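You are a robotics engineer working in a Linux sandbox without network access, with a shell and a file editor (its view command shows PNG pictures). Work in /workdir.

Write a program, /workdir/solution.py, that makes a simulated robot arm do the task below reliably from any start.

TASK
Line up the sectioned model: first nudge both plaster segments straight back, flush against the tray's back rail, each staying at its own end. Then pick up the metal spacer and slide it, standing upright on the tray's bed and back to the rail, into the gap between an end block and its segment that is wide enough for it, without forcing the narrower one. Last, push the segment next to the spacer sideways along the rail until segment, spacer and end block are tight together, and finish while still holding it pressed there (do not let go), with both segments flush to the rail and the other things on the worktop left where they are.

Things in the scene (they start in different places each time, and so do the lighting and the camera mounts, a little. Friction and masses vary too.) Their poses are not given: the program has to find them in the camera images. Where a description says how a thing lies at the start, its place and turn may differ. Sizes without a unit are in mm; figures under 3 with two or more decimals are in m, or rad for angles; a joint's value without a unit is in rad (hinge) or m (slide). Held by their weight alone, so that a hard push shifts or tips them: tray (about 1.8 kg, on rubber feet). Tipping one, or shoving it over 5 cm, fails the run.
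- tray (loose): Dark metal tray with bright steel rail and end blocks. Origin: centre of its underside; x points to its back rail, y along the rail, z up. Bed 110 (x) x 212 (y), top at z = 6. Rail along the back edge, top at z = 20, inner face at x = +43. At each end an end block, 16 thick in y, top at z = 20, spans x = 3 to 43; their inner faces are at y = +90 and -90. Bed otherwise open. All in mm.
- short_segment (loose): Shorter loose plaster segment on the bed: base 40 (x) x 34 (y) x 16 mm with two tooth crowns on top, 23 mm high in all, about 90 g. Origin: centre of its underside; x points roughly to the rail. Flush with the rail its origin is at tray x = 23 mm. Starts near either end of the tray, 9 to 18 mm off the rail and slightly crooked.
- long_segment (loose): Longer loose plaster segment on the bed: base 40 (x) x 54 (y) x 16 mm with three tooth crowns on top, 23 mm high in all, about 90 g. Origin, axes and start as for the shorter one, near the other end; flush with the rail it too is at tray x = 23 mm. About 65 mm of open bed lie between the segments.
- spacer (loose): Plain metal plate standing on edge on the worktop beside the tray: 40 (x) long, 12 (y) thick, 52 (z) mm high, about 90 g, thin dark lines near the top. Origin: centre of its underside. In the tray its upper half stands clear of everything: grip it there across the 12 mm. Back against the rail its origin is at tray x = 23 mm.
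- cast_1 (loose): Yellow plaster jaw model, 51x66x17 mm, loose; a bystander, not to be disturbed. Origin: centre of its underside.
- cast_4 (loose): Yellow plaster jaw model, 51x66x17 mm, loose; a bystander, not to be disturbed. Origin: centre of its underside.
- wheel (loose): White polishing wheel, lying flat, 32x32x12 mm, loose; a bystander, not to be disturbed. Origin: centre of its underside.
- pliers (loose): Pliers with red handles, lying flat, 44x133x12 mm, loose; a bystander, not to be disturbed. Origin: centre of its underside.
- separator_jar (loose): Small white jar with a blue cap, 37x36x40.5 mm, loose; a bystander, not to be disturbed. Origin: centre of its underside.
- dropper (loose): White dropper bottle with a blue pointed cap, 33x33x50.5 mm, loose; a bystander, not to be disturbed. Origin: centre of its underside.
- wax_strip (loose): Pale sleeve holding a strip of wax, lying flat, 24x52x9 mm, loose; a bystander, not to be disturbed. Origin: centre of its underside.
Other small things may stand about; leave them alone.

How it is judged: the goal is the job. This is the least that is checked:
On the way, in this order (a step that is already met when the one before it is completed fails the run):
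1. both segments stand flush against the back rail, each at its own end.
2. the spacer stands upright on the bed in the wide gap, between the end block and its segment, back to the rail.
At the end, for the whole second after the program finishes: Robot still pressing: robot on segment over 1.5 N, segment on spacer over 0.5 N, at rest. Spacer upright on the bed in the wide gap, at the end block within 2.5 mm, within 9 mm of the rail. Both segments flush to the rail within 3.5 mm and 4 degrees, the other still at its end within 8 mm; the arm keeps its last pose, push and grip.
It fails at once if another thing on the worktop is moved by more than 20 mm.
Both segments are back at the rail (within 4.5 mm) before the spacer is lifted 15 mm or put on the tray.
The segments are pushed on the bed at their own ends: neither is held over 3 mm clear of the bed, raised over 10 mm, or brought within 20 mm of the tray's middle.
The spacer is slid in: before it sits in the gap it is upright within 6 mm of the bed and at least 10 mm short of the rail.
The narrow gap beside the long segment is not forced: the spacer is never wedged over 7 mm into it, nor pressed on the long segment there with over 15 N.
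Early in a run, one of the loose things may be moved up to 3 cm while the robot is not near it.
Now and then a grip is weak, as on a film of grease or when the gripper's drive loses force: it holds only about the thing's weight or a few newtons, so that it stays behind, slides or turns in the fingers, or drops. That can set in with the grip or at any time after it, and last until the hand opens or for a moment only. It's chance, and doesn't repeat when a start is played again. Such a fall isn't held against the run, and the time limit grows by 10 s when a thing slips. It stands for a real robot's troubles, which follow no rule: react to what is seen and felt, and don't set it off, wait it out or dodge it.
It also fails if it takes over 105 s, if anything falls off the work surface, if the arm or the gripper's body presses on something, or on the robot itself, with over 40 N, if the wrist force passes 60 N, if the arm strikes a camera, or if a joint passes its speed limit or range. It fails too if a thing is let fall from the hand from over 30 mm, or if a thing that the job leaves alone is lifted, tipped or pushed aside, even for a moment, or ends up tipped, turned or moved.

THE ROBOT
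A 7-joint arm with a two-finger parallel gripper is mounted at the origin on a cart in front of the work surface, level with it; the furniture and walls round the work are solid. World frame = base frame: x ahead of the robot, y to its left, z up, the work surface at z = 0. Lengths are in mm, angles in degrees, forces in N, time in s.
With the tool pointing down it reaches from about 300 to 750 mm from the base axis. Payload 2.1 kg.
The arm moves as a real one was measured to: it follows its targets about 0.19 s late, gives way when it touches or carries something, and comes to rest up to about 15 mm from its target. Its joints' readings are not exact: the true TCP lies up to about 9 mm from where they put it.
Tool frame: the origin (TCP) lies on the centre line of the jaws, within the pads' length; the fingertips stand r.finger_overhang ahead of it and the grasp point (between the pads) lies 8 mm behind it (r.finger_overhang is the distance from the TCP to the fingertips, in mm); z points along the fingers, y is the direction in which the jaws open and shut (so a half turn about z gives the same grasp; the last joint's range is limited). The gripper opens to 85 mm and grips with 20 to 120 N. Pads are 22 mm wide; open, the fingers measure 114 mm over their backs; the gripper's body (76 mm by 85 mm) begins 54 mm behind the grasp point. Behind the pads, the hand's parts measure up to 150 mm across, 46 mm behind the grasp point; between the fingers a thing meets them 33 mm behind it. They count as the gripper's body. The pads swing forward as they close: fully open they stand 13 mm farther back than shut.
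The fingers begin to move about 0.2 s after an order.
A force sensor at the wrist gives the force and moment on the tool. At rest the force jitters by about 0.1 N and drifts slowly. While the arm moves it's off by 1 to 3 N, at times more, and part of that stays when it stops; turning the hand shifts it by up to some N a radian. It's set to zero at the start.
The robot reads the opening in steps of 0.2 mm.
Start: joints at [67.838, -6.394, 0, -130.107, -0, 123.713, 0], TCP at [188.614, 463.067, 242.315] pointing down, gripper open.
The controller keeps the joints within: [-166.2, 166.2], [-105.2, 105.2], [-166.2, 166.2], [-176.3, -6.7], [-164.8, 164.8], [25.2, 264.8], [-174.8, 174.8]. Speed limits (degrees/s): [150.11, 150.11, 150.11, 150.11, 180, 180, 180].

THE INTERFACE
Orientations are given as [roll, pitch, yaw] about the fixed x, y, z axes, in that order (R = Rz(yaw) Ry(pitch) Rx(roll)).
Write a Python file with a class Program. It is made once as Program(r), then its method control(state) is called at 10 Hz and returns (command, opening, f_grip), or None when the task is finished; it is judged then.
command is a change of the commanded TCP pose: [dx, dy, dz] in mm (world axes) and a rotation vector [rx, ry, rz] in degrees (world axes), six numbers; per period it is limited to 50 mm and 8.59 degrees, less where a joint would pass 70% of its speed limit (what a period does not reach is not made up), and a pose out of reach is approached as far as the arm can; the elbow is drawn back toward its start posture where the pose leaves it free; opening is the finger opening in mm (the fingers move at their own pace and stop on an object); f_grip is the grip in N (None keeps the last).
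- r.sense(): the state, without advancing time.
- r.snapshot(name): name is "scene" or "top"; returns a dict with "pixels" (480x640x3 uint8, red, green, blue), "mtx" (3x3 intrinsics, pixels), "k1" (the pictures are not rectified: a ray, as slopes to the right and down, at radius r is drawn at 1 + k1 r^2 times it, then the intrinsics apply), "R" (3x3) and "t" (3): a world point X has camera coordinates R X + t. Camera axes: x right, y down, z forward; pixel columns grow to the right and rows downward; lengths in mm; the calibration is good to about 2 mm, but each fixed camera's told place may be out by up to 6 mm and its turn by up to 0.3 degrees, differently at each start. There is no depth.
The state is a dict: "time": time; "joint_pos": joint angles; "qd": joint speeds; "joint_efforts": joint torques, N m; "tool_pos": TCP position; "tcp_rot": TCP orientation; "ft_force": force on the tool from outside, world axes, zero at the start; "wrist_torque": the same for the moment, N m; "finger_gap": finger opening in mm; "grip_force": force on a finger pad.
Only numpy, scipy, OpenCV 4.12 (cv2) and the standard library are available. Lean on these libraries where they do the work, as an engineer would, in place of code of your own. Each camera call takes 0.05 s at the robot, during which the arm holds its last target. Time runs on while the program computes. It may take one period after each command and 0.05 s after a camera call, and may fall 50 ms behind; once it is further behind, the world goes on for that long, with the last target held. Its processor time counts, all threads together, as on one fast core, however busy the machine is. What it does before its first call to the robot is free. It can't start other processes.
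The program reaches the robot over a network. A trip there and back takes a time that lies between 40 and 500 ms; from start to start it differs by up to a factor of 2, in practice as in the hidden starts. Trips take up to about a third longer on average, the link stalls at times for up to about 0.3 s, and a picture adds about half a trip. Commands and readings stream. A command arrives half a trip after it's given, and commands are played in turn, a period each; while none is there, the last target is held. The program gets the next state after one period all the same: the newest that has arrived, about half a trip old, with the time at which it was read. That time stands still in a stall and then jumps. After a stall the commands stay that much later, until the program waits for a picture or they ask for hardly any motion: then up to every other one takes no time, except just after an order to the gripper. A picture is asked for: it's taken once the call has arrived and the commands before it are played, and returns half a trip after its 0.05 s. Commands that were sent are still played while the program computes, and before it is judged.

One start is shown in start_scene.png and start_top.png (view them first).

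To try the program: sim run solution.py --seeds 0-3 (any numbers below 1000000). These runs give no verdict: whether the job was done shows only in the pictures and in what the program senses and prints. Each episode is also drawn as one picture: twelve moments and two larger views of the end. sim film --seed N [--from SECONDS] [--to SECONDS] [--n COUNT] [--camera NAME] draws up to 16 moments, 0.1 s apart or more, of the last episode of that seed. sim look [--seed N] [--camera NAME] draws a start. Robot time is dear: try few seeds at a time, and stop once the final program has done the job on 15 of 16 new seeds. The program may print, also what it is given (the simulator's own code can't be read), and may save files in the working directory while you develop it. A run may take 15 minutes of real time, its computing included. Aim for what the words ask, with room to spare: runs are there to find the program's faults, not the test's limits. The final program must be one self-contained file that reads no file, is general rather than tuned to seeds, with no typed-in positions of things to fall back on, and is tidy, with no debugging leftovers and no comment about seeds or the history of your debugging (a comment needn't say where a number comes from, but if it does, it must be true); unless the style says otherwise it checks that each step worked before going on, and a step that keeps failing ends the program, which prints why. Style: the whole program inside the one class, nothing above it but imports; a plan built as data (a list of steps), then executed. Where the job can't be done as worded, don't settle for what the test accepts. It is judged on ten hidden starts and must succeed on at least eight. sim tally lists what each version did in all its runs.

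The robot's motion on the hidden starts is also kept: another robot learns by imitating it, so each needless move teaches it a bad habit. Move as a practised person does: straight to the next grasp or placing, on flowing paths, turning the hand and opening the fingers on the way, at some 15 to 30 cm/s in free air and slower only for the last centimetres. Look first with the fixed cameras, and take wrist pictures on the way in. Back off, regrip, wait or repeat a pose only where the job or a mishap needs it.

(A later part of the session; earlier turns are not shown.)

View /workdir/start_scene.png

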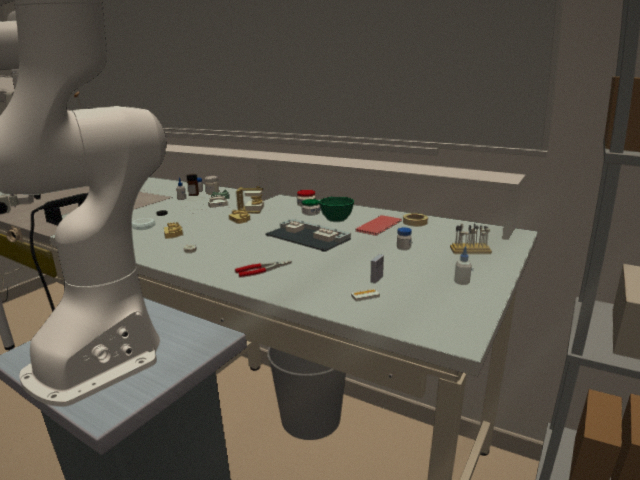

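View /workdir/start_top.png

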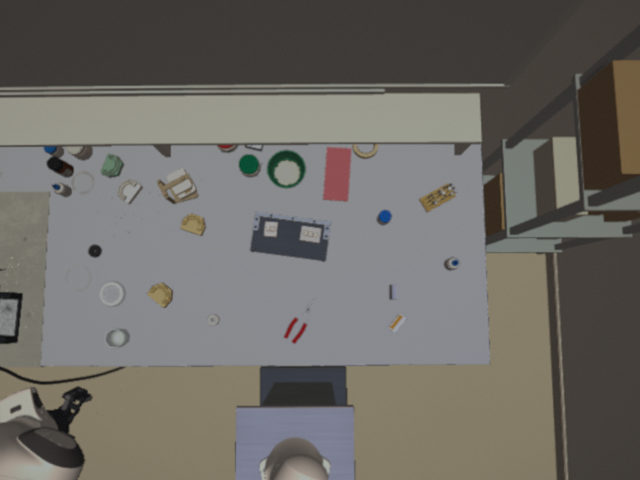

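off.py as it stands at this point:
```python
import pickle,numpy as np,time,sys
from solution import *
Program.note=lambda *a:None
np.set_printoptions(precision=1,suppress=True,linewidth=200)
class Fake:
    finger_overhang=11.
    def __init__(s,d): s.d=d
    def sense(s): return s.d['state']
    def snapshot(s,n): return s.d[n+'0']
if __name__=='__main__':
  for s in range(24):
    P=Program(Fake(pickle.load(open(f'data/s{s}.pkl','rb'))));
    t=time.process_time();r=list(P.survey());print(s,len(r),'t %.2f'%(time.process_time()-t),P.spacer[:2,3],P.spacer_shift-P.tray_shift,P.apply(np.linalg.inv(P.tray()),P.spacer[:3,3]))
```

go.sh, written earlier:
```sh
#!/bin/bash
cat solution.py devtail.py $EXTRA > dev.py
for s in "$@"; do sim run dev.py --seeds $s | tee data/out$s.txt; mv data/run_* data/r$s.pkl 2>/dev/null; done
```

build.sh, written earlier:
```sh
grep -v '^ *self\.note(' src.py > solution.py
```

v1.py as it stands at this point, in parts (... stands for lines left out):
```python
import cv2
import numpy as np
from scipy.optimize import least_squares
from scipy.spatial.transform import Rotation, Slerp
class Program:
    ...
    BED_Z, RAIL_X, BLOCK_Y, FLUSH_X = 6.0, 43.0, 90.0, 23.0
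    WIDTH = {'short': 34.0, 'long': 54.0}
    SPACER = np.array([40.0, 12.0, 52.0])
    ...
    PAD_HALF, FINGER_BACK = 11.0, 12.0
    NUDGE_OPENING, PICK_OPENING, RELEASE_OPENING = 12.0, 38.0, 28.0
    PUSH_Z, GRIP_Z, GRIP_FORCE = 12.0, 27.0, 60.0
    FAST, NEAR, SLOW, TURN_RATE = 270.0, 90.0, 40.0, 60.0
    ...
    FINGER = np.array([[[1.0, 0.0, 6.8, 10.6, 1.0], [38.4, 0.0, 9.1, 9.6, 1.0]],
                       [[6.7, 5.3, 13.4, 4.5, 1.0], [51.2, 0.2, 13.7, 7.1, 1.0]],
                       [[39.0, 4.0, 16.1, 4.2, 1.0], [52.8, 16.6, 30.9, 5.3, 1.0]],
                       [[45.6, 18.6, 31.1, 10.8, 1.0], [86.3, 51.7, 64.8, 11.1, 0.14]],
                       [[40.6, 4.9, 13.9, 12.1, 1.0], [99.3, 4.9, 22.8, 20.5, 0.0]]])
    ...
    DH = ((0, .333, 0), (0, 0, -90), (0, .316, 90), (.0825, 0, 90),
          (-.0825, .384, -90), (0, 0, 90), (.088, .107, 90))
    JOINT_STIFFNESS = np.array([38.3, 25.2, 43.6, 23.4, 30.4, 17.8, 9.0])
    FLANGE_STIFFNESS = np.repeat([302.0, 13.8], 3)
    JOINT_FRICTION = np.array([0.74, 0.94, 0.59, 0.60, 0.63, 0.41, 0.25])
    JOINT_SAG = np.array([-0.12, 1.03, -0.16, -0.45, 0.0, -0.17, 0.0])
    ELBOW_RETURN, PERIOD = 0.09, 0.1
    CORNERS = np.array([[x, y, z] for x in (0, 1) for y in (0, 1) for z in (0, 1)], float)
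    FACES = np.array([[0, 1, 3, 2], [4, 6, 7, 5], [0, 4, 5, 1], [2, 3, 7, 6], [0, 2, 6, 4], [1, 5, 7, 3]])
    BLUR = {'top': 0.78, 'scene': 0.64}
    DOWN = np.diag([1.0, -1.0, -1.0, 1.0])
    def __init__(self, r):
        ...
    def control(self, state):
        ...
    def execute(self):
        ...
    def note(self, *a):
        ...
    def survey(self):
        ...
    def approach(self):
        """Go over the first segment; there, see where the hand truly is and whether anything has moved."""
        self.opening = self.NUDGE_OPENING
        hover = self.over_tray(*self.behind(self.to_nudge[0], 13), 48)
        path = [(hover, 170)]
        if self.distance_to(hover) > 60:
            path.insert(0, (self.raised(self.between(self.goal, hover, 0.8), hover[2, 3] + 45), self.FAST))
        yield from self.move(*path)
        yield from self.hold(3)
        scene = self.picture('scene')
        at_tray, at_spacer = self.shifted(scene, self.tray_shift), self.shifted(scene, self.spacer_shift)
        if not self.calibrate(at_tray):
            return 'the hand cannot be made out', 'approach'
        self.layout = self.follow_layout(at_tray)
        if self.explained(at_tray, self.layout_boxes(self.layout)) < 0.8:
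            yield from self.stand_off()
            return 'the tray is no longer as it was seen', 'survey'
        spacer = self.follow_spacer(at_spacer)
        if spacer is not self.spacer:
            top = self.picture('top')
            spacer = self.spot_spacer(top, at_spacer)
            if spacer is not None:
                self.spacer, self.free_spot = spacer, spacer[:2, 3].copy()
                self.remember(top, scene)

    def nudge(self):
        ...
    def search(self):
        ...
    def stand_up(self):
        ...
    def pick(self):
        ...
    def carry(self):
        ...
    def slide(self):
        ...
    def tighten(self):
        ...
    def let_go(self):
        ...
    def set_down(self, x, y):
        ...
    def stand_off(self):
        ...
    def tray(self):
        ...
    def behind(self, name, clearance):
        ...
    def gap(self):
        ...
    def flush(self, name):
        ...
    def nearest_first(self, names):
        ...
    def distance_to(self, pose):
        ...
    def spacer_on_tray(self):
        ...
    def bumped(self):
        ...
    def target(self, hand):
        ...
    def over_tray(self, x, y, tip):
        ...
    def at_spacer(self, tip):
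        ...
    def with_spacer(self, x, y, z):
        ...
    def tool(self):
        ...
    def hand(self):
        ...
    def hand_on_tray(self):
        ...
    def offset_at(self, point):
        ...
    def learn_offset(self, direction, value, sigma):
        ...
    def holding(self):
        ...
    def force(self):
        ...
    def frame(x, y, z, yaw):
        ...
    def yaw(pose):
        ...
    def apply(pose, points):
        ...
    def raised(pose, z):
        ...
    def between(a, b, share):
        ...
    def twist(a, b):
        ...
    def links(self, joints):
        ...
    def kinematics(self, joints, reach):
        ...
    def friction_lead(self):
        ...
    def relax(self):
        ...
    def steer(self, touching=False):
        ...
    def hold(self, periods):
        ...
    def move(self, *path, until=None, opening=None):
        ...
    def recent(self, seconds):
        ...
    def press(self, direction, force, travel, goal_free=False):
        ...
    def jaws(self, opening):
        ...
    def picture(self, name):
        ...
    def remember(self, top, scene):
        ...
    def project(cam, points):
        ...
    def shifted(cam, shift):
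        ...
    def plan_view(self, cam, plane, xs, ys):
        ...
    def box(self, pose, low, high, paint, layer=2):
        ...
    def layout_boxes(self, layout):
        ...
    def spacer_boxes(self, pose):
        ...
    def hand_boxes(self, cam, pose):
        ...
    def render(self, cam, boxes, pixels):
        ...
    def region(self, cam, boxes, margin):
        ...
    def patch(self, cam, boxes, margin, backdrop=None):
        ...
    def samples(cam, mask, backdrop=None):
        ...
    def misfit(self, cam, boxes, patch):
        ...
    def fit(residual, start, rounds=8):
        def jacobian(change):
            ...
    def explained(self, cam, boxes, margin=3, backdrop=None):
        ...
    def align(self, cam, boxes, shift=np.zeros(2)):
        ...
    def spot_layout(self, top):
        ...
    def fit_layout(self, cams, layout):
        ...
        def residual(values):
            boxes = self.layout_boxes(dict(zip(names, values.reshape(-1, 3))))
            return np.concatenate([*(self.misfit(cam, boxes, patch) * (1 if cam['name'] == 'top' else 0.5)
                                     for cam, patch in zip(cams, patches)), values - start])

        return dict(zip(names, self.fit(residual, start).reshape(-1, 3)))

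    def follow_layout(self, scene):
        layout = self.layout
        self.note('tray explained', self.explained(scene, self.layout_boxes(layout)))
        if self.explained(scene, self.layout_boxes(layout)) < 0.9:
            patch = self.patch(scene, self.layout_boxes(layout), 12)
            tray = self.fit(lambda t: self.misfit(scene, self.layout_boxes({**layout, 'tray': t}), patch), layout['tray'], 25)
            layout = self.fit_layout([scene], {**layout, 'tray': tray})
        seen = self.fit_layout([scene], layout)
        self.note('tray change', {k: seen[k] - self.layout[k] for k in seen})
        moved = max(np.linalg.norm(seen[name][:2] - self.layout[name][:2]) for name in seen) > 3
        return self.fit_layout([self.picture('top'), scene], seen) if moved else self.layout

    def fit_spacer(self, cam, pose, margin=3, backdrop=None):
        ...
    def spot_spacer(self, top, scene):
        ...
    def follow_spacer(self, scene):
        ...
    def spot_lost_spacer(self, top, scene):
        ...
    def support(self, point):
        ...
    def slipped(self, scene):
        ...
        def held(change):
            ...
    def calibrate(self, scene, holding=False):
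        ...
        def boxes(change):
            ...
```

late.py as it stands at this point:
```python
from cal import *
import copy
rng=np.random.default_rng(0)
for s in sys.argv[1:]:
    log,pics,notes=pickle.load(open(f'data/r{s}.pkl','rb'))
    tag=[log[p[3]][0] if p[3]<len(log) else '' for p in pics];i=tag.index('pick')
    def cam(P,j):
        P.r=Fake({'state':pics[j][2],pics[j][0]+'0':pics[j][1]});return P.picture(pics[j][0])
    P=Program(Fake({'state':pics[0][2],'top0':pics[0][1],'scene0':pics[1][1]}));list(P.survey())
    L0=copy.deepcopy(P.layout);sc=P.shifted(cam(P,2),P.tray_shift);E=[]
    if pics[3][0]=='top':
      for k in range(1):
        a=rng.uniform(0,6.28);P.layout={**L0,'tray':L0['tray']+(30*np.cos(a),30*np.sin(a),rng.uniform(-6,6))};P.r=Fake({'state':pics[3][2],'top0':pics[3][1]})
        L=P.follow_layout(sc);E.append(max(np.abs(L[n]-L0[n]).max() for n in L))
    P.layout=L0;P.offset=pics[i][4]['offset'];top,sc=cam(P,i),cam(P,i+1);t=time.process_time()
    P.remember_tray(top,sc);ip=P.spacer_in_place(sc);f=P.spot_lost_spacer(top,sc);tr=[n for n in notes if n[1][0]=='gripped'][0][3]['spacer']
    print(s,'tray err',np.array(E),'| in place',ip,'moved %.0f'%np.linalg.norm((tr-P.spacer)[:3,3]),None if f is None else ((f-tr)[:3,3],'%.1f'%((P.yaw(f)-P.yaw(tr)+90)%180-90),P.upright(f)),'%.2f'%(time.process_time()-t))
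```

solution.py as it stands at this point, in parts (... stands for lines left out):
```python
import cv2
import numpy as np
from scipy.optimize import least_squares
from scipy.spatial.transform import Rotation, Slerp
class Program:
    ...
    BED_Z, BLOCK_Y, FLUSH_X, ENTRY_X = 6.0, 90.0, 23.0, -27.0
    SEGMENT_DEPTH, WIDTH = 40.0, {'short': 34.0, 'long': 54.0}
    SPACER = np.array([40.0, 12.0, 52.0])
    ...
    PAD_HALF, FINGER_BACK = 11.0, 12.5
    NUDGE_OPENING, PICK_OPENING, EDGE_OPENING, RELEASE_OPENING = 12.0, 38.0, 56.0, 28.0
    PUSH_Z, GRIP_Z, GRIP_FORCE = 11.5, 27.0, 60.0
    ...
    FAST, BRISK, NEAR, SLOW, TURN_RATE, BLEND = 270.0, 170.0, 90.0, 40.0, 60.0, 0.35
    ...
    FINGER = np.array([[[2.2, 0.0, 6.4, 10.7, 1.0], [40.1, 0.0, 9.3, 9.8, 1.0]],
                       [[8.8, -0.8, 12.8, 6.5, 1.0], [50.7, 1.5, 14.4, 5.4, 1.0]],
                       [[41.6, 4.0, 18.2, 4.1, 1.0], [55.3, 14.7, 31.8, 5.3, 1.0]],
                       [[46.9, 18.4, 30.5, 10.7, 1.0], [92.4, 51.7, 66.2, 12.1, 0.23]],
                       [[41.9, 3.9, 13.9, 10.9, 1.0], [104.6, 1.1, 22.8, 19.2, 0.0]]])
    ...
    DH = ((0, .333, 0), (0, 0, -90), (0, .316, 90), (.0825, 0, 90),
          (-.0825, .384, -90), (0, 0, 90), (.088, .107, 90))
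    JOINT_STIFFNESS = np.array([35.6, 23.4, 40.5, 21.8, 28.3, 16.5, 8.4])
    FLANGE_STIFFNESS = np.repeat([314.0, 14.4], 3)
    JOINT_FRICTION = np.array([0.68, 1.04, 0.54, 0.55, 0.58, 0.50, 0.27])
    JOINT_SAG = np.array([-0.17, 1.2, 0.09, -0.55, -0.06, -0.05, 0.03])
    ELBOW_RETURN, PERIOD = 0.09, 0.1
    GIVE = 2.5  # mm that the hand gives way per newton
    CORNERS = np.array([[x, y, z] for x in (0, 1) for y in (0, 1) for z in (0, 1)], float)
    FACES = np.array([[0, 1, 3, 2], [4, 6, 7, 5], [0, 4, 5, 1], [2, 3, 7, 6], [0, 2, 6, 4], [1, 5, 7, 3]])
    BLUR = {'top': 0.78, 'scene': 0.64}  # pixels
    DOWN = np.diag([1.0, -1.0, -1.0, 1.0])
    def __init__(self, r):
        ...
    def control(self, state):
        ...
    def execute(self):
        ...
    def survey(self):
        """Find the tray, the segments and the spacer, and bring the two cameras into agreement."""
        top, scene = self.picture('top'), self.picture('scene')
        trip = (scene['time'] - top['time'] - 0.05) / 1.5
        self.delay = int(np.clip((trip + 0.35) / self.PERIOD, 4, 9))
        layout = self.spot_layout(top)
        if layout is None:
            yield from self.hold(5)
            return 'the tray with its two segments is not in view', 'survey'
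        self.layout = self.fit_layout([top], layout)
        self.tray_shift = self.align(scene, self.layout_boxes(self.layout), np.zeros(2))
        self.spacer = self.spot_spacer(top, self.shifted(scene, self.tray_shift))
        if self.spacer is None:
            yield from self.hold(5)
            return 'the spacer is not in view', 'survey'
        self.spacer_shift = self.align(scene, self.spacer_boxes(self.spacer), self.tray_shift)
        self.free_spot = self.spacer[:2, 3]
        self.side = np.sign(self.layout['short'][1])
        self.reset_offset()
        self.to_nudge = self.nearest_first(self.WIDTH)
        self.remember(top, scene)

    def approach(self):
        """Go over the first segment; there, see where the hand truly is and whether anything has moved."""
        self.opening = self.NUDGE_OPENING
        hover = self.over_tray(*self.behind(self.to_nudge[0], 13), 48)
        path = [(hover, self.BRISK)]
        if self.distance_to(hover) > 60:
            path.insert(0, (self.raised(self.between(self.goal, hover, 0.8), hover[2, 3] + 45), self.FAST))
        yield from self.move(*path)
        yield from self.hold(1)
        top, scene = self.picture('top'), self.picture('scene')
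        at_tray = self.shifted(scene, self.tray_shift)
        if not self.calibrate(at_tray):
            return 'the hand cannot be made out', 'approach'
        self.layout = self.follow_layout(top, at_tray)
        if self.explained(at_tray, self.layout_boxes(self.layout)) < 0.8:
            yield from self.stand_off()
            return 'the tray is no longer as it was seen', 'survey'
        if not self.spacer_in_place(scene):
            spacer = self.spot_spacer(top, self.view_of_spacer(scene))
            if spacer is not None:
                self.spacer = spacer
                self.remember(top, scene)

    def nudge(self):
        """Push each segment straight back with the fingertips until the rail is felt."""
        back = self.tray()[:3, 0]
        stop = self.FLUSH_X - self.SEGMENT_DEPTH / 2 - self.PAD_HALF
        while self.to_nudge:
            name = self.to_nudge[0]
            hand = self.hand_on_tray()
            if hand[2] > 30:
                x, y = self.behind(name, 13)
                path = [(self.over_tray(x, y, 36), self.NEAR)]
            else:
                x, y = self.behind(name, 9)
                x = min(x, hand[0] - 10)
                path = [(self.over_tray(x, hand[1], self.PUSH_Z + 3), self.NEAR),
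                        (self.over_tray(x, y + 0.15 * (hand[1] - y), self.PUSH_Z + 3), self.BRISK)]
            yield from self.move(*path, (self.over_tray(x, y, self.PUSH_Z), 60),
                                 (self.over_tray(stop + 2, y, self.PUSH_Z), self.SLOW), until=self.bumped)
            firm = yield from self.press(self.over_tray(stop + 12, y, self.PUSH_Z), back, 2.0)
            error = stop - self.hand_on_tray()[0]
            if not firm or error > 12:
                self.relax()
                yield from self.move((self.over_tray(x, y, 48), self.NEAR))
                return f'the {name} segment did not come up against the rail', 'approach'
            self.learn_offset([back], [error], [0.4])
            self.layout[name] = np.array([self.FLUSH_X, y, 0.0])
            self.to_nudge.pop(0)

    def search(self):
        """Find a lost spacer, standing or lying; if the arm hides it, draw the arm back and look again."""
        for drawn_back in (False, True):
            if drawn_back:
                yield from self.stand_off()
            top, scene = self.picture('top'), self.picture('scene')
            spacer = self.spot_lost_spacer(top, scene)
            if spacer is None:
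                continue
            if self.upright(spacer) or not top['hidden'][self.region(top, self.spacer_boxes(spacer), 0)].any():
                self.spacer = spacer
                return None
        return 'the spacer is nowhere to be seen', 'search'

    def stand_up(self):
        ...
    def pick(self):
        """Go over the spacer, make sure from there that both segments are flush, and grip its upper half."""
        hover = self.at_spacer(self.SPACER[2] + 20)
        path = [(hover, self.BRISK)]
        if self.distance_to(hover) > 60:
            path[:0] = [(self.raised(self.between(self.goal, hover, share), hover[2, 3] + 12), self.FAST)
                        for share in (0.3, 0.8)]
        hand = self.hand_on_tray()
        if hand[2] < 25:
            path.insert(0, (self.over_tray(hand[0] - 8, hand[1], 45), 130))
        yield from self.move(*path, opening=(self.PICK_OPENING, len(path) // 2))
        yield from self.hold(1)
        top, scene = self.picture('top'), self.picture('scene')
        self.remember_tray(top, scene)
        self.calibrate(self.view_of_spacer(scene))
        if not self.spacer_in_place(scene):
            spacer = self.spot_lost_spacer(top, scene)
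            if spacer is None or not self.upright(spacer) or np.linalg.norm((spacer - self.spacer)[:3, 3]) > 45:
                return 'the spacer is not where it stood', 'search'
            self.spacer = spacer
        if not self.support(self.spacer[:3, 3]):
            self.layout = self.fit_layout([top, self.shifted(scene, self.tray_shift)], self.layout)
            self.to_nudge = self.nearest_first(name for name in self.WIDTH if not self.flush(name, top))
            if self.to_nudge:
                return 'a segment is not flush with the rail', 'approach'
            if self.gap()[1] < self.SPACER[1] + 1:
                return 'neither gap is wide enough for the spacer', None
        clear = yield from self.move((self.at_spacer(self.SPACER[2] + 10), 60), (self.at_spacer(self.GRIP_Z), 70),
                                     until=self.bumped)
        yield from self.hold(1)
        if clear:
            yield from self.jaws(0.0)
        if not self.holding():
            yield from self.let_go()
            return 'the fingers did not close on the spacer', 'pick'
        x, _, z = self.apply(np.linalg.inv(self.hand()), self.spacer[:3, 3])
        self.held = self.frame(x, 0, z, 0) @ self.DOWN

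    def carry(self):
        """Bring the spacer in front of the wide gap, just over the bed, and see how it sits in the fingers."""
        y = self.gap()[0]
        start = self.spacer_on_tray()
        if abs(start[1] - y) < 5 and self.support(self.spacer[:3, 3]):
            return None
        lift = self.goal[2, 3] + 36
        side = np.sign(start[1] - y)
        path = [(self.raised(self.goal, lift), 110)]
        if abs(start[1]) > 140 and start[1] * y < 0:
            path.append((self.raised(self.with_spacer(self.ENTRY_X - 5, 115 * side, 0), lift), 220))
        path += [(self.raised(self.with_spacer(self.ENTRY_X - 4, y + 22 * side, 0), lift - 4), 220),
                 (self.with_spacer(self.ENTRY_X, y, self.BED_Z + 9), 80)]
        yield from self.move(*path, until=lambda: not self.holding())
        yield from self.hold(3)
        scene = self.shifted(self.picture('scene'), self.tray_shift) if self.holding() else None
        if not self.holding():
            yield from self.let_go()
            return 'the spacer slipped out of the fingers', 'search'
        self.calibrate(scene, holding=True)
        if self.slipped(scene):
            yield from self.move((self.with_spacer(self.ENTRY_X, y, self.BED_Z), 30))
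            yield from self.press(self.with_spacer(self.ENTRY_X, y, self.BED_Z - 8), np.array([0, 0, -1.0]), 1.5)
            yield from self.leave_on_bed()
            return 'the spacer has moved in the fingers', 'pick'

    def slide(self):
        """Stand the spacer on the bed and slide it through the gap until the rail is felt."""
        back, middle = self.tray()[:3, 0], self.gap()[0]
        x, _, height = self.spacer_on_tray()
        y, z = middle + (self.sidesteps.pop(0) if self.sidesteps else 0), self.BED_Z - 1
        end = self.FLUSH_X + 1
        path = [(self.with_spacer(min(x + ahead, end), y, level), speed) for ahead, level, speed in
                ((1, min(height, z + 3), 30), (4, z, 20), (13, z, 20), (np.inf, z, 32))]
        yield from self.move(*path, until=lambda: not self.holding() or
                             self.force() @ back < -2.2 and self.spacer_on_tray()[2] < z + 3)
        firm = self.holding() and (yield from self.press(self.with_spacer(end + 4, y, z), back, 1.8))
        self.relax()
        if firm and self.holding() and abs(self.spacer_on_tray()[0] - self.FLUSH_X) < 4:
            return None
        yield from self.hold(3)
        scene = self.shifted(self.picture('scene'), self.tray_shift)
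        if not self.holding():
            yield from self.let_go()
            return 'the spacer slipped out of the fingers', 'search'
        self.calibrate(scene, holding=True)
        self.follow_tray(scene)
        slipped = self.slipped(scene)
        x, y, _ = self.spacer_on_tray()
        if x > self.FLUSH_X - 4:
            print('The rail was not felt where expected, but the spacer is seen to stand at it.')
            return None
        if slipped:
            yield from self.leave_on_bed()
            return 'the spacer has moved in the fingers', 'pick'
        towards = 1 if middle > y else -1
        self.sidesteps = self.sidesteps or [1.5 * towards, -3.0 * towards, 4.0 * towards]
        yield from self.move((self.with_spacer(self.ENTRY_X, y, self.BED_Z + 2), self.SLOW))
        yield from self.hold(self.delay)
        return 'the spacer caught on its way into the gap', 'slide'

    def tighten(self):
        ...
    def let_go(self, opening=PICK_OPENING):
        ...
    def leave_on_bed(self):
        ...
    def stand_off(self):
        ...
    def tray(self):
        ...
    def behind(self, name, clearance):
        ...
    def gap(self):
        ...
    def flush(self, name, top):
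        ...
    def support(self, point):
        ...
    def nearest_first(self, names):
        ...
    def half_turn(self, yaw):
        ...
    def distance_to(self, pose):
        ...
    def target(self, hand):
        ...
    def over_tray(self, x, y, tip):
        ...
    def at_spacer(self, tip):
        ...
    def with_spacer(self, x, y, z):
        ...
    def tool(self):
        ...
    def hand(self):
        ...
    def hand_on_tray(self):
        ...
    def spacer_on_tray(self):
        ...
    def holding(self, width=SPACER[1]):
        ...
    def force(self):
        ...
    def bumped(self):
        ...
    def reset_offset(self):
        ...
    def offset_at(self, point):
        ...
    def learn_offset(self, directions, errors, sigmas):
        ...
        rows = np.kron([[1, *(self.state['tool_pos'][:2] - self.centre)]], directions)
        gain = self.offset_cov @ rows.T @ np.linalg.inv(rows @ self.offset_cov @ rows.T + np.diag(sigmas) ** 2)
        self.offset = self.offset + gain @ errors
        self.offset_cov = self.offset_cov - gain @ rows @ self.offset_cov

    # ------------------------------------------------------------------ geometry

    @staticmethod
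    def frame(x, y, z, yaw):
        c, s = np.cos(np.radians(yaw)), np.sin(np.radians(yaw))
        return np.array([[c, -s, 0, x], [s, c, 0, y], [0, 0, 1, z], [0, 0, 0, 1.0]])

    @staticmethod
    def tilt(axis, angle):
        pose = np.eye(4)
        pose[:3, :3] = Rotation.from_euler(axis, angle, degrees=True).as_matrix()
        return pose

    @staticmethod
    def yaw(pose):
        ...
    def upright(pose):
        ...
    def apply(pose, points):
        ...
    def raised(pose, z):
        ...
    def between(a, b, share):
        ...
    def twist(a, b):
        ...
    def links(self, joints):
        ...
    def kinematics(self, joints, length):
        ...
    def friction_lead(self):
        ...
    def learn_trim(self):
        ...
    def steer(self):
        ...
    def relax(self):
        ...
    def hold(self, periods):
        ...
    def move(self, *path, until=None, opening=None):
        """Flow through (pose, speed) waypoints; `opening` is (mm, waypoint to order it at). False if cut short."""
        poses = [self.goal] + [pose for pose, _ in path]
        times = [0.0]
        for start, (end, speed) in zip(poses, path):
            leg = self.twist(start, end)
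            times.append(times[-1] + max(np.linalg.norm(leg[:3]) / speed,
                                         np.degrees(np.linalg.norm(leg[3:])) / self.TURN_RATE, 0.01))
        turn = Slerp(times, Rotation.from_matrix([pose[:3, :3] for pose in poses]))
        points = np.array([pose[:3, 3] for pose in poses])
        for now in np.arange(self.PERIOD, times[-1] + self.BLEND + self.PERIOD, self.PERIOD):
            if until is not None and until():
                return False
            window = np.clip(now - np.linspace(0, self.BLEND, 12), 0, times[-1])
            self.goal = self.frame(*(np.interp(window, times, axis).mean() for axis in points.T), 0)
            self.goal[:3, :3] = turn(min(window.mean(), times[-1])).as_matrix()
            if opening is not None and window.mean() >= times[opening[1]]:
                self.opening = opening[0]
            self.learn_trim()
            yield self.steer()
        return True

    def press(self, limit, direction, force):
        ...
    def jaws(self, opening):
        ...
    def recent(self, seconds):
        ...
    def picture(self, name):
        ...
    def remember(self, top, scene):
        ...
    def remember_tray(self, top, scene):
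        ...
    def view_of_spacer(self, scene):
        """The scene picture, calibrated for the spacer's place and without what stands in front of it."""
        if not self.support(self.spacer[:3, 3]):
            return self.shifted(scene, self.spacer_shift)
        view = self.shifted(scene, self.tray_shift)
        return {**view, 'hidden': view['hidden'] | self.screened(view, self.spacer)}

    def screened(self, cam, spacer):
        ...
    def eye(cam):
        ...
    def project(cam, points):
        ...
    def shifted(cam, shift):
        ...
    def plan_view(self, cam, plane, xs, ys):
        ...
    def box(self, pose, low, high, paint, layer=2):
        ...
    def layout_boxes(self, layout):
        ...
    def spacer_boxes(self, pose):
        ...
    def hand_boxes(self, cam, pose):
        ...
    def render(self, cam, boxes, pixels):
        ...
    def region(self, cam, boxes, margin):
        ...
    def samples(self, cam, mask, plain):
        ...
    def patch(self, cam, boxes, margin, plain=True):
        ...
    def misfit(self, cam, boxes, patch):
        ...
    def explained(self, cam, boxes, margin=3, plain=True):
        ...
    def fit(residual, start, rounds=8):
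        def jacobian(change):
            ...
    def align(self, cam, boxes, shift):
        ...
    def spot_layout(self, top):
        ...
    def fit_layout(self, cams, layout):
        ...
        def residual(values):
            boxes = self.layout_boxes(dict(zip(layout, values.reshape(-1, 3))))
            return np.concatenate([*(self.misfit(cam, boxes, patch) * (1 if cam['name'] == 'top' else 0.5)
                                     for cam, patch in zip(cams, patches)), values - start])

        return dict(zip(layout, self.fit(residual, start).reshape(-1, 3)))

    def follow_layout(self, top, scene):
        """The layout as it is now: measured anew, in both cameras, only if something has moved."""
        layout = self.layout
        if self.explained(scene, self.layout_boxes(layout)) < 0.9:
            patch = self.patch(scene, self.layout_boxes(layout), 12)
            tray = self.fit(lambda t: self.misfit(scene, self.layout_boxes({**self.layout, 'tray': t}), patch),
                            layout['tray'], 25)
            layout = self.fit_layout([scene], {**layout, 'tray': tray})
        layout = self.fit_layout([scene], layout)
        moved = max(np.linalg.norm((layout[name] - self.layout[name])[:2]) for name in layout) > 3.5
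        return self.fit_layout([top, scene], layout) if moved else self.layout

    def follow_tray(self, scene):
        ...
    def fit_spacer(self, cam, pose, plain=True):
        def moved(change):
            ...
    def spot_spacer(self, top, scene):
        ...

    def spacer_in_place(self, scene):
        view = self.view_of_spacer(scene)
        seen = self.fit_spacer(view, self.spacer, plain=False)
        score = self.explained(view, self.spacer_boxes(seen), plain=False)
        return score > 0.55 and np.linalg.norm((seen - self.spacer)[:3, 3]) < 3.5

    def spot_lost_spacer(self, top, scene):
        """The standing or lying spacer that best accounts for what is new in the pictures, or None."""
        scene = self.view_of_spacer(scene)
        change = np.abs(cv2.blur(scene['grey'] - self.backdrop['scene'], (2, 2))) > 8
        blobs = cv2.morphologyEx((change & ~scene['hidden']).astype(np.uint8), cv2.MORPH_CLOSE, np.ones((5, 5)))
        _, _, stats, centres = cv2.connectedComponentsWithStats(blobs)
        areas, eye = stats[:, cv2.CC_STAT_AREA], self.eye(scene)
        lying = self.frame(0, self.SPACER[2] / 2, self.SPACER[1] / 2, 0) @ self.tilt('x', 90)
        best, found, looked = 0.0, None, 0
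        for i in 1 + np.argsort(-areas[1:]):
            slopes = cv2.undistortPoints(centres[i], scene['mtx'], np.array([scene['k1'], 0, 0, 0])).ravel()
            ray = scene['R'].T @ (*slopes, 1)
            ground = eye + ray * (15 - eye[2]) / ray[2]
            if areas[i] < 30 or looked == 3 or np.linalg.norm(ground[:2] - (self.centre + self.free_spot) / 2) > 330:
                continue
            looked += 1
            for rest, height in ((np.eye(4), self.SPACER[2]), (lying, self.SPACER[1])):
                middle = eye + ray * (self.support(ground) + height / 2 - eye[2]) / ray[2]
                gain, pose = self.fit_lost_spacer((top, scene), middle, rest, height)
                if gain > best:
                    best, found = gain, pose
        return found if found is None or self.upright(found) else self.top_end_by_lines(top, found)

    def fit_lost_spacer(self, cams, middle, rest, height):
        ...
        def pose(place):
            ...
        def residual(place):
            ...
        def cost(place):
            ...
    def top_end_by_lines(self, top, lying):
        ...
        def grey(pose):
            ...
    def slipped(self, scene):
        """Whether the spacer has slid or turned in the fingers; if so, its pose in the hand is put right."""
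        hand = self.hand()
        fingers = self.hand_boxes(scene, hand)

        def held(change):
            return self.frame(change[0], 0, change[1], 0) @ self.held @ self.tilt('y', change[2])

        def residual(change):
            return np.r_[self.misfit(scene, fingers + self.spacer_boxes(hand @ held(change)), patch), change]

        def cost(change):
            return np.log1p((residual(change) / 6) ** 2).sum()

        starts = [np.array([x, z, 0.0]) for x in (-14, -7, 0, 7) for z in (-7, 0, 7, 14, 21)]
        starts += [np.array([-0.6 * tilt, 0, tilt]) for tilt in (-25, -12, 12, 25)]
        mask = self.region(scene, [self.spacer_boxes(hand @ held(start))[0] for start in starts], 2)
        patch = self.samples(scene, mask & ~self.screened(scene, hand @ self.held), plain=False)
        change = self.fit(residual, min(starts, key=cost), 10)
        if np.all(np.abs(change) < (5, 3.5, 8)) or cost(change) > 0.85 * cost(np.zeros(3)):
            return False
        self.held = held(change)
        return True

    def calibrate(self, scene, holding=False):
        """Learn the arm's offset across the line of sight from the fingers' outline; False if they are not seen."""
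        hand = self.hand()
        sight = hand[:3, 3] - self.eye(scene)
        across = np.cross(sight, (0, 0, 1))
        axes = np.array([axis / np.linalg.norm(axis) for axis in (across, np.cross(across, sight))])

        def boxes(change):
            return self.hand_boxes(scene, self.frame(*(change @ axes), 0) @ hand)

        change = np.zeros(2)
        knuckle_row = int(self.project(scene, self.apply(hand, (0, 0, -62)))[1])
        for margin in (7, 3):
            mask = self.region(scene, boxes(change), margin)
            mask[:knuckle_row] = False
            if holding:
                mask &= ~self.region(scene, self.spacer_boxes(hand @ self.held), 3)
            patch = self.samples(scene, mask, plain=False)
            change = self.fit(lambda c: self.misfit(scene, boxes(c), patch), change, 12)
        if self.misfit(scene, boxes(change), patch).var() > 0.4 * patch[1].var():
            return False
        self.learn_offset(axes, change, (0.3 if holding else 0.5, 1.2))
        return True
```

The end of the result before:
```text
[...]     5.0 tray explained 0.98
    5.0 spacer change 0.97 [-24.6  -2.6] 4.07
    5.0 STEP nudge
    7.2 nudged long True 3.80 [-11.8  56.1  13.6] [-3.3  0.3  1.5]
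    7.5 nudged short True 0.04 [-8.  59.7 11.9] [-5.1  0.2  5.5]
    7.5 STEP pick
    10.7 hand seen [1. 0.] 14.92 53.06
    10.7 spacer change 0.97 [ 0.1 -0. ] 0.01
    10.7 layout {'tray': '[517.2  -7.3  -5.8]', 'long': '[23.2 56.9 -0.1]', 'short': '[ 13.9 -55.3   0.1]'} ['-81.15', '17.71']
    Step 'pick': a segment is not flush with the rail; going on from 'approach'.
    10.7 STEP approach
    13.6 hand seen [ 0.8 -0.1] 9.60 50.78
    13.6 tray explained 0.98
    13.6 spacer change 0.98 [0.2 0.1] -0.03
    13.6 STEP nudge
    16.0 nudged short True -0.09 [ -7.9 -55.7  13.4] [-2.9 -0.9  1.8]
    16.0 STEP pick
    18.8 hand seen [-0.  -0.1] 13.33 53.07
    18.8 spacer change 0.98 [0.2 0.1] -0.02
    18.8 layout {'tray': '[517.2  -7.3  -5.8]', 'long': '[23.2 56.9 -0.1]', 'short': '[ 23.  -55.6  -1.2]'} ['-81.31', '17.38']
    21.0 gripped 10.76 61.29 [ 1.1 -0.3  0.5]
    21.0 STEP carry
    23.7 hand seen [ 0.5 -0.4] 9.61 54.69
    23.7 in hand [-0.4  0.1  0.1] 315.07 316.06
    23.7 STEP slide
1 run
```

```bash
cd /workdir; python3 - <<'E'
import pickle,cv2,numpy as np
from solution import *
np.set_printoptions(precision=1,suppress=True)
log,pics,notes=pickle.load(open('data/r101.pkl','rb'))
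for n in notes:
    if n[1][0] in('STEP',) and n[3].get('spacer') is not None:print(n[1],n[3]['spacer'][:3,3],Program.yaw(n[3]['spacer']))
o=[]
for n,c,st,k,keep in pics[:6]:
    u,v=Program.project(c,[410,-297,25]).astype(int);print(n,st['time'])
    o.append(cv2.resize(c['pixels'][v-25:v+25,u-25:u+25,::-1],None,fx=6,fy=6,interpolation=cv2.INTER_CUBIC))
cv2.imwrite('z.png',cv2.hconcat(o))
E
```

View /workdir/z.png

```text
('STEP', 'approach') [ 424.1 -297.3    0. ] -19.398432069528834
('STEP', 'nudge') [ 424.1 -297.3    0. ] -19.362787820850674
('STEP', 'pick') [ 424.1 -297.3    0. ] -19.362787820850674
('STEP', 'carry') [ 424.1 -297.3    0. ] -19.362787820850674
('STEP', 'pick') [526.3 -71.5   6. ] 2.6607565732909273
('STEP', 'search') [526.3 -71.5   6. ] 2.6607565732909273
('STEP', 'stand up') [ 393.3 -295.9    0. ] -47.3157973006522
('STEP', 'pick') [ 393.3 -295.9    0. ] -47.3157973006522
top 0.3083
scene 0.725
top 4.225
scene 4.6333
top 12.4083
scene 12.825
```

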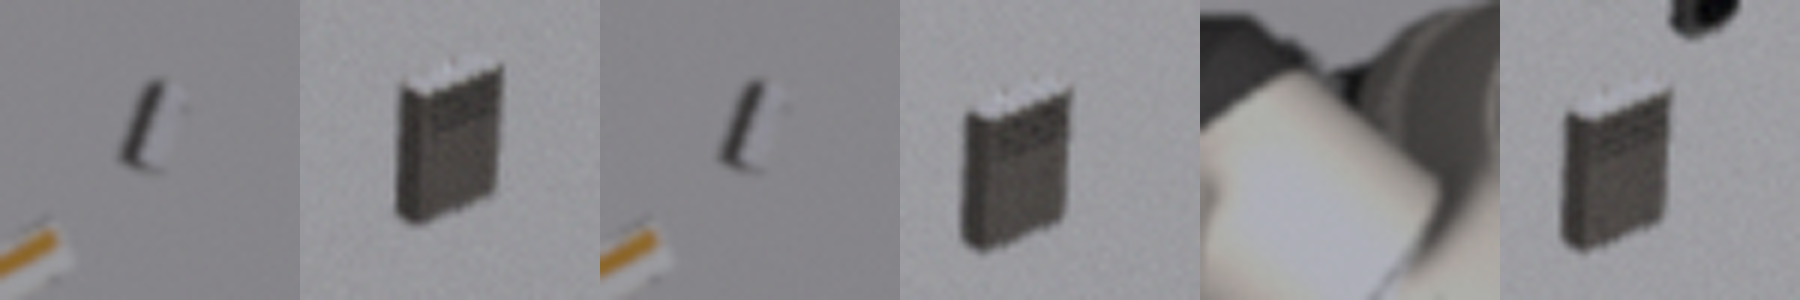

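```bash
cd /workdir; export OMP_NUM_THREADS=1 OPENBLAS_NUM_THREADS=1
python3 - <<'E'
s=open('src.py').read()
def r(a,b):
    global s
    assert a in s,a
    s=s.replace(a,b)
def rep(a,b,new):
    global s
    i=s.index(a);j=s.index(b,i);s=s[:i]+new+s[j:]
# survey
r("""        self.spacer_shift = self.align(scene, self.spacer_boxes(self.spacer), self.tray_shift)
""","""        first_look = self.spacer_shift is None
        self.spacer_shift = self.align(scene, self.spacer_boxes(self.spacer), self.tray_shift)
        if first_look and np.linalg.norm(self.spacer_shift - self.tray_shift) > 4.5:
            return 'something may have moved between the two pictures', 'survey'
""")
# approach
r("""        yield from self.hold(1)
        top, scene = self.picture('top'), self.picture('scene')
        at_tray =""","""        yield from self.hold(3)
        scene = self.picture('scene')
        at_tray =""")
r("self.follow_layout(top, at_tray)","self.follow_layout(at_tray)")
r("def follow_layout(self, top, scene)","def follow_layout(self, scene)")
r("self.fit_layout([top, scene], layout) if moved","self.fit_layout([self.picture('top'), scene], layout) if moved")
r("""            spacer = self.spot_spacer(top, self.view_of_spacer(scene))
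            if spacer is not None:
                self.spacer = spacer
                self.remember(top, scene)
""","""            spacer = self.spot_spacer(self.picture('top'), self.view_of_spacer(scene))
            self.spacer = self.spacer if spacer is None else spacer
""")
# nudge
r("""                path = [(self.over_tray(x, y, 36), self.NEAR)]
""","""                path, end = [(self.over_tray(x, y, 36), self.NEAR)], stop - 1
""")
r("                x = min(x, hand[0] - 10)\n","                x, end = min(x, hand[0] - 10), stop + 2\n")
r("(self.over_tray(stop + 2, y, self.PUSH_Z), self.SLOW)","(self.over_tray(end, y, self.PUSH_Z), self.SLOW)")
r("if not firm or error > 12:","if not firm or error > 12 or abs(self.hand_on_tray()[1] - y) > 6:")
r("""                yield from self.move((self.over_tray(x, y, 48), self.NEAR))
""","""                yield from self.move((self.over_tray(x, self.hand_on_tray()[1], 48), self.NEAR))
""")
r("if until is not None and until():","if until is not None and now > self.delay * self.PERIOD and until():")
r('''        """Flow through (pose, speed) waypoints; `opening` is (mm, waypoint to order it at). False if cut short."""''',
'''        """Flow through (pose, speed) waypoints; `opening` is (mm, waypoint to order it at).

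        Gives False if `until` cuts it short, which is asked only once the readings show this move.
        """''')
# pick
rep("            spacer = self.spot_lost_spacer(top, scene)\n            if spacer is None or not","        if not self.support(self.spacer[:3, 3]):\n            self.layout","""            spacer = self.spot_lost_spacer(top, scene, self.spacer[:2, 3], 80)
            if spacer is None or not self.upright(spacer) or np.linalg.norm((spacer - self.spacer)[:3, 3]) > 45:
                return 'the spacer is not where it stood', 'search'
            self.spacer = self.spacer if self.alike(spacer, self.spacer) else spacer
""")
r("            spacer = self.spot_lost_spacer(top, scene)\n","            spacer = self.spot_lost_spacer(top, scene, (self.centre + self.free_spot) / 2, 330)\n")
r("def spot_lost_spacer(self, top, scene):","def spot_lost_spacer(self, top, scene, near, reach):")
r("np.linalg.norm(ground[:2] - (self.centre + self.free_spot) / 2) > 330","np.linalg.norm(ground[:2] - near) > reach")
r("                if gain > best:\n                    best, found = gain, pose","                if gain > best and self.explained(scene, self.spacer_boxes(pose)) > 0.2:\n                    best, found = gain, pose")
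r("return score > 0.55 and np.linalg.norm((seen - self.spacer)[:3, 3]) < 3.5","return score > 0.9 and self.alike(seen, self.spacer)")
r("""    @staticmethod
    def apply(""","""    def alike(self, a, b):
        \"\"\"Whether two poses of the standing spacer agree within what the pictures can tell.\"\"\"
        return np.linalg.norm((a - b)[:3, 3]) < 3.5 and abs((self.yaw(a) - self.yaw(b) + 90) % 180 - 90) < 8

    @staticmethod
    def apply(""")
# in hand
r('''"""Whether the spacer has slid or turned in the fingers; if so, its pose in the hand is put right."""''','''"""Measure the spacer's pose in the hand; True if it has slid or turned so far that it needs a new grip."""''')
rep("        if np.all(np.abs(change) < (5, 3.5, 8))","    def calibrate","""        if np.all(np.abs(change) < (4, 3.5, 8)) or cost(change) > 0.85 * cost(np.zeros(3)):
            return False
        turned = abs(change[2]) > 8
        self.held = held(change * (1, 1, turned))
        return turned or abs(change[0]) > 11 or not -4.5 < change[1] < 8

""")
r("self.with_spacer(end + 4, y, z)","self.with_spacer(end + 6, y, z)")
r("abs(self.spacer_on_tray()[0] - self.FLUSH_X) < 4:","abs(self.spacer_on_tray()[0] - self.FLUSH_X) < 5:")
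r("""        if self.slipped(scene):
            yield from self.move((self.with_spacer(self.ENTRY_X, y, self.BED_Z), 30))""","""        if self.slipped(scene):
            yield from self.move((self.with_spacer(self.ENTRY_X, y, self.BED_Z), 30))""")
r("""        y, z = middle +""","""        x = min(x, self.ENTRY_X) if x < self.ENTRY_X + 9 else x
        y, z = middle +""")
open('src.py','w').write(s)
E
sh build.sh; sed -i 's/f=P.spot_lost_spacer(top,sc)/f=P.spot_lost_spacer(top,sc,P.spacer[:2,3],80)/; s/if pics\[3\]\[0\]==.top.:/if 0:/' late.py; python3 late.py 0 1 2 3 4 5 6 7 8 9 10 20 100 101 102 | cut -c1-120; python3 off.py | awk '{printf "%s:%s ",$1,$2}'; echo;  ./go.sh 101 102 103 | grep -v -e picture -e offset
```

```text
0 tray err [] | in place False moved 17 (array([-0.9, -0.3,  0. ]), '0.5', np.True_) 0.09
1 tray err [] | in place False moved 25 (array([-5.7,  2.4,  0. ]), '-15.4', np.True_) 0.09
2 tray err [] | in place False moved 18 (array([0.6, 0.2, 0. ]), '-0.6', np.True_) 0.08
3 tray err [] | in place False moved 22 (array([0.7, 0.3, 0. ]), '2.5', np.True_) 0.10
4 tray err [] | in place False moved 20 (array([0.8, 0.1, 0. ]), '-1.6', np.True_) 0.08
5 tray err [] | in place False moved 32 (array([1.9, 0.1, 0. ]), '1.6', np.True_) 0.12
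6 tray err [] | in place False moved 24 (array([0.7, 0.4, 0. ]), '2.6', np.True_) 0.09
7 tray err [] | in place False moved 16 (array([0.1, 0.3, 0. ]), '-0.8', np.True_) 0.09
8 tray err [] | in place False moved 15 (array([0.7, 0. , 0. ]), '1.4', np.True_) 0.10
9 tray err [] | in place False moved 20 (array([0.8, 0.3, 0. ]), '2.0', np.True_) 0.09
10 tray err [] | in place False moved 21 (array([0.5, 0.3, 0. ]), '0.2', np.True_) 0.10
20 tray err [] | in place False moved 23 (array([3.7, 1.2, 0. ]), '1.0', np.True_) 0.09
100 tray err [] | in place False moved 23 (array([0., 0., 0.]), '0.0', np.True_) 0.09
101 tray err [] | in place False moved 0 (array([-23.5,   1.8,   0. ]), '2.9', np.True_) 0.10
102 tray err [] | in place False moved 23 (array([-0.8,  1.7,  0. ]), '5.8', np.True_) 0.09
0:0 1:0 2:0 3:0 4:0 5:0 6:0 7:0 8:0 9:0 10:0 11:0 12:0 13:0 14:0 15:0 16:0 17:0 18:0 19:0 20:0 21:0 22:0 23:0 
seed 101: ran (27.16 s, 0.74 s of it while the program computed)
  peaks (forces smoothed over 0.04 s; joint_speed as a share of its limit): {'wrist_N': 3.92, 'joint_speed': 0.16}
  printed:
    0.0 STEP survey
    0.7 layout {'tray': '[547.6   8.7   2.6]', 'long': '[ 7.8 56.   0.5]', 'short': '[ 14.1 -55.7  -1.4]'} [ 424.1 -297.3    0. ] -19.40 [-7.6  2.2] [-7.5  0.5]
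    0.7 STEP approach
    4.5 hand seen [-5.2 -0.4] 8.12 55.31
    4.5 tray explained 0.98
    4.5 spacer change 0.95 [-25.    1.7] 1.25
    5.0 STEP nudge
    7.7 nudged long True -0.34 [-7.7 56.2 13.4] [-3.  -0.   1.3]
    10.3 nudged short True 0.80 [ -8.8 -55.2  13.4] [-2.2 -0.2  1.7]
    10.3 STEP pick
    13.3 hand seen [-0.9  0.9] 13.11 62.24
    13.3 spacer change 0.96 [0.9 0.1] 2.98
    13.3 layout {'tray': '[547.8   8.7   2.7]', 'long': '[22.9 55.2  0.6]', 'short': '[ 23.  -55.2  -0.1]'} ['-81.09', '17.83']
    15.4 gripped 10.76 61.02 [ 1.1 -0.   0.1]
    15.4 STEP carry
    18.3 hand seen [0.2 0.9] 8.43 54.91
    18.3 in hand [-0.9 -0.3 -0.2] 397.45 403.06
    18.3 STEP slide
    21.4 slid True [ 22.6 -81.2   5.9] -81.09 [-1.8  0.   1.8]
    21.4 STEP tighten
    25.3 tight True 0.46 [ 22.8 -32.   11.5] [-0.3  3.5  0.9]
    Done: pressing with 3.5 N, +0.5 mm from where a tight row is expected to stop the hand.
    25.7 final force [-0.2  3.6  0.8]
1 run
seed 102: ran (27.57 s, 0.49 s of it while the program computed)
  peaks (forces smoothed over 0.04 s; joint_speed as a share of its limit): {'wrist_N': 4.8, 'joint_speed': 0.37}
  printed:
    0.0 STEP survey
    0.9 layout {'tray': '[517.3  -7.3  -5.7]', 'long': '[11.  55.7 -0.7]', 'short': '[ 13.5 -55.3  -0.4]'} [ 499.  -258.6    0. ] 23.19 [-0.7  3.7] [0.3 4.4]
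    0.9 STEP approach
    4.7 hand seen [-4.2  2.7] 8.99 55.51
    4.7 tray explained 0.98
    4.7 spacer change 0.98 [-24.   -3.9] -0.49
    5.3 STEP nudge
    7.5 nudged long True 3.98 [-12.   56.1  13.4] [-2.5  0.2  2. ]
    10.1 nudged short True 0.58 [ -8.6 -54.6  13.6] [-2.4  0.3  2.1]
    10.1 STEP pick
    13.1 hand seen [-0.3  0.7] 13.05 53.00
    13.1 spacer change 0.98 [ 0.1 -0. ] 0.00
    13.1 layout {'tray': '[517.2  -7.3  -5.8]', 'long': '[23.3 56.8 -0. ]', 'short': '[ 23.3 -54.7   0. ]'} ['-80.85', '18.31']
    15.3 gripped 10.76 60.96 [1.2 0.2 0.4]
    15.3 STEP carry
    18.0 hand seen [0.4 0.1] 9.14 55.48
    18.0 in hand [-0.7 -0.6  0. ] 340.27 356.11
    18.0 STEP slide
    21.3 slid True [ 23.  -80.5   6. ] -80.85 [-2.3  0.1  2. ]
    21.3 STEP tighten
    25.5 tight True 0.19 [ 22.9 -31.7  11. ] [-1.7  4.   2. ]
    Done: pressing with 4.0 N, +0.2 mm from where a tight row is expected to stop the hand.
    26.1 final force [-1.7  3.9  2.1]
1 run
seed 103: ran (30.18 s, 0.72 s of it while the program computed)
  peaks (forces smoothed over 0.04 s; joint_speed as a share of its limit): {'wrist_N': 5.36, 'joint_speed': 0.2}
  printed:
    0.0 STEP survey
    0.8 layout {'tray': '[517.8  59.3  10.4]', 'long': '[ 11.7 -55.1   1.8]', 'short': '[13.  54.3  1.2]'} [ 579.2 -295.9    0. ] -22.10 [9.3 7.2] [11.6  6.9]
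    0.8 STEP approach
    4.4 hand seen [-13.8   1.5] 9.08 62.75
    4.4 tray explained 0.98
    4.4 spacer change 0.95 [-17.5  -8.8] -17.12
    4.9 STEP nudge
    7.2 nudged short True 3.09 [-11.1  55.1  13.1] [-2.1 -0.5  2.3]
    10.0 nudged long True -0.22 [ -7.8 -53.9  13.2] [-2.2 -0.4  1.6]
    10.0 STEP pick
    13.1 hand seen [-2.8  1.4] 8.52 59.35
    13.1 spacer change 0.98 [ 0.2 -0.2] 2.11
    13.1 layout {'tray': '[517.9  59.3  10.5]', 'long': '[ 23.4 -54.3   0. ]', 'short': '[23.4 54.8  0.4]'} ['80.92', '18.15']
    15.3 gripped 10.76 61.42 [ 0.8  0.7 -0.2]
    15.3 STEP carry
    19.3 hand seen [-0.6  1.7] 8.25 64.73
    19.3 in hand [-0.4 -0.7  0.2] 323.08 345.35
    19.3 STEP slide
    23.4 slid False [31.4 80.9  5.7] 80.92 [-0.9 -1.1  0.6]
    24.2 hand seen [1.2 1.3] 7.80 65.35
    24.2 tray now [ 0.1 -0.1  0.1]
    24.2 in hand [-10.9  -2.4   4.7] 296.07 552.92
    24.2 seen at [21.1 80.6  8.8] False
    The rail was not felt where expected, but the spacer is seen to stand at it.
    24.2 STEP tighten
    28.2 tight True -0.27 [23.3 31.2 10.9] [-1.8 -5.   1.5]
    Done: pressing with 5.0 N, -0.3 mm from where a tight row is expected to stop the hand.
    28.7 final force [-1.7 -5.   1.5]
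1 run
```

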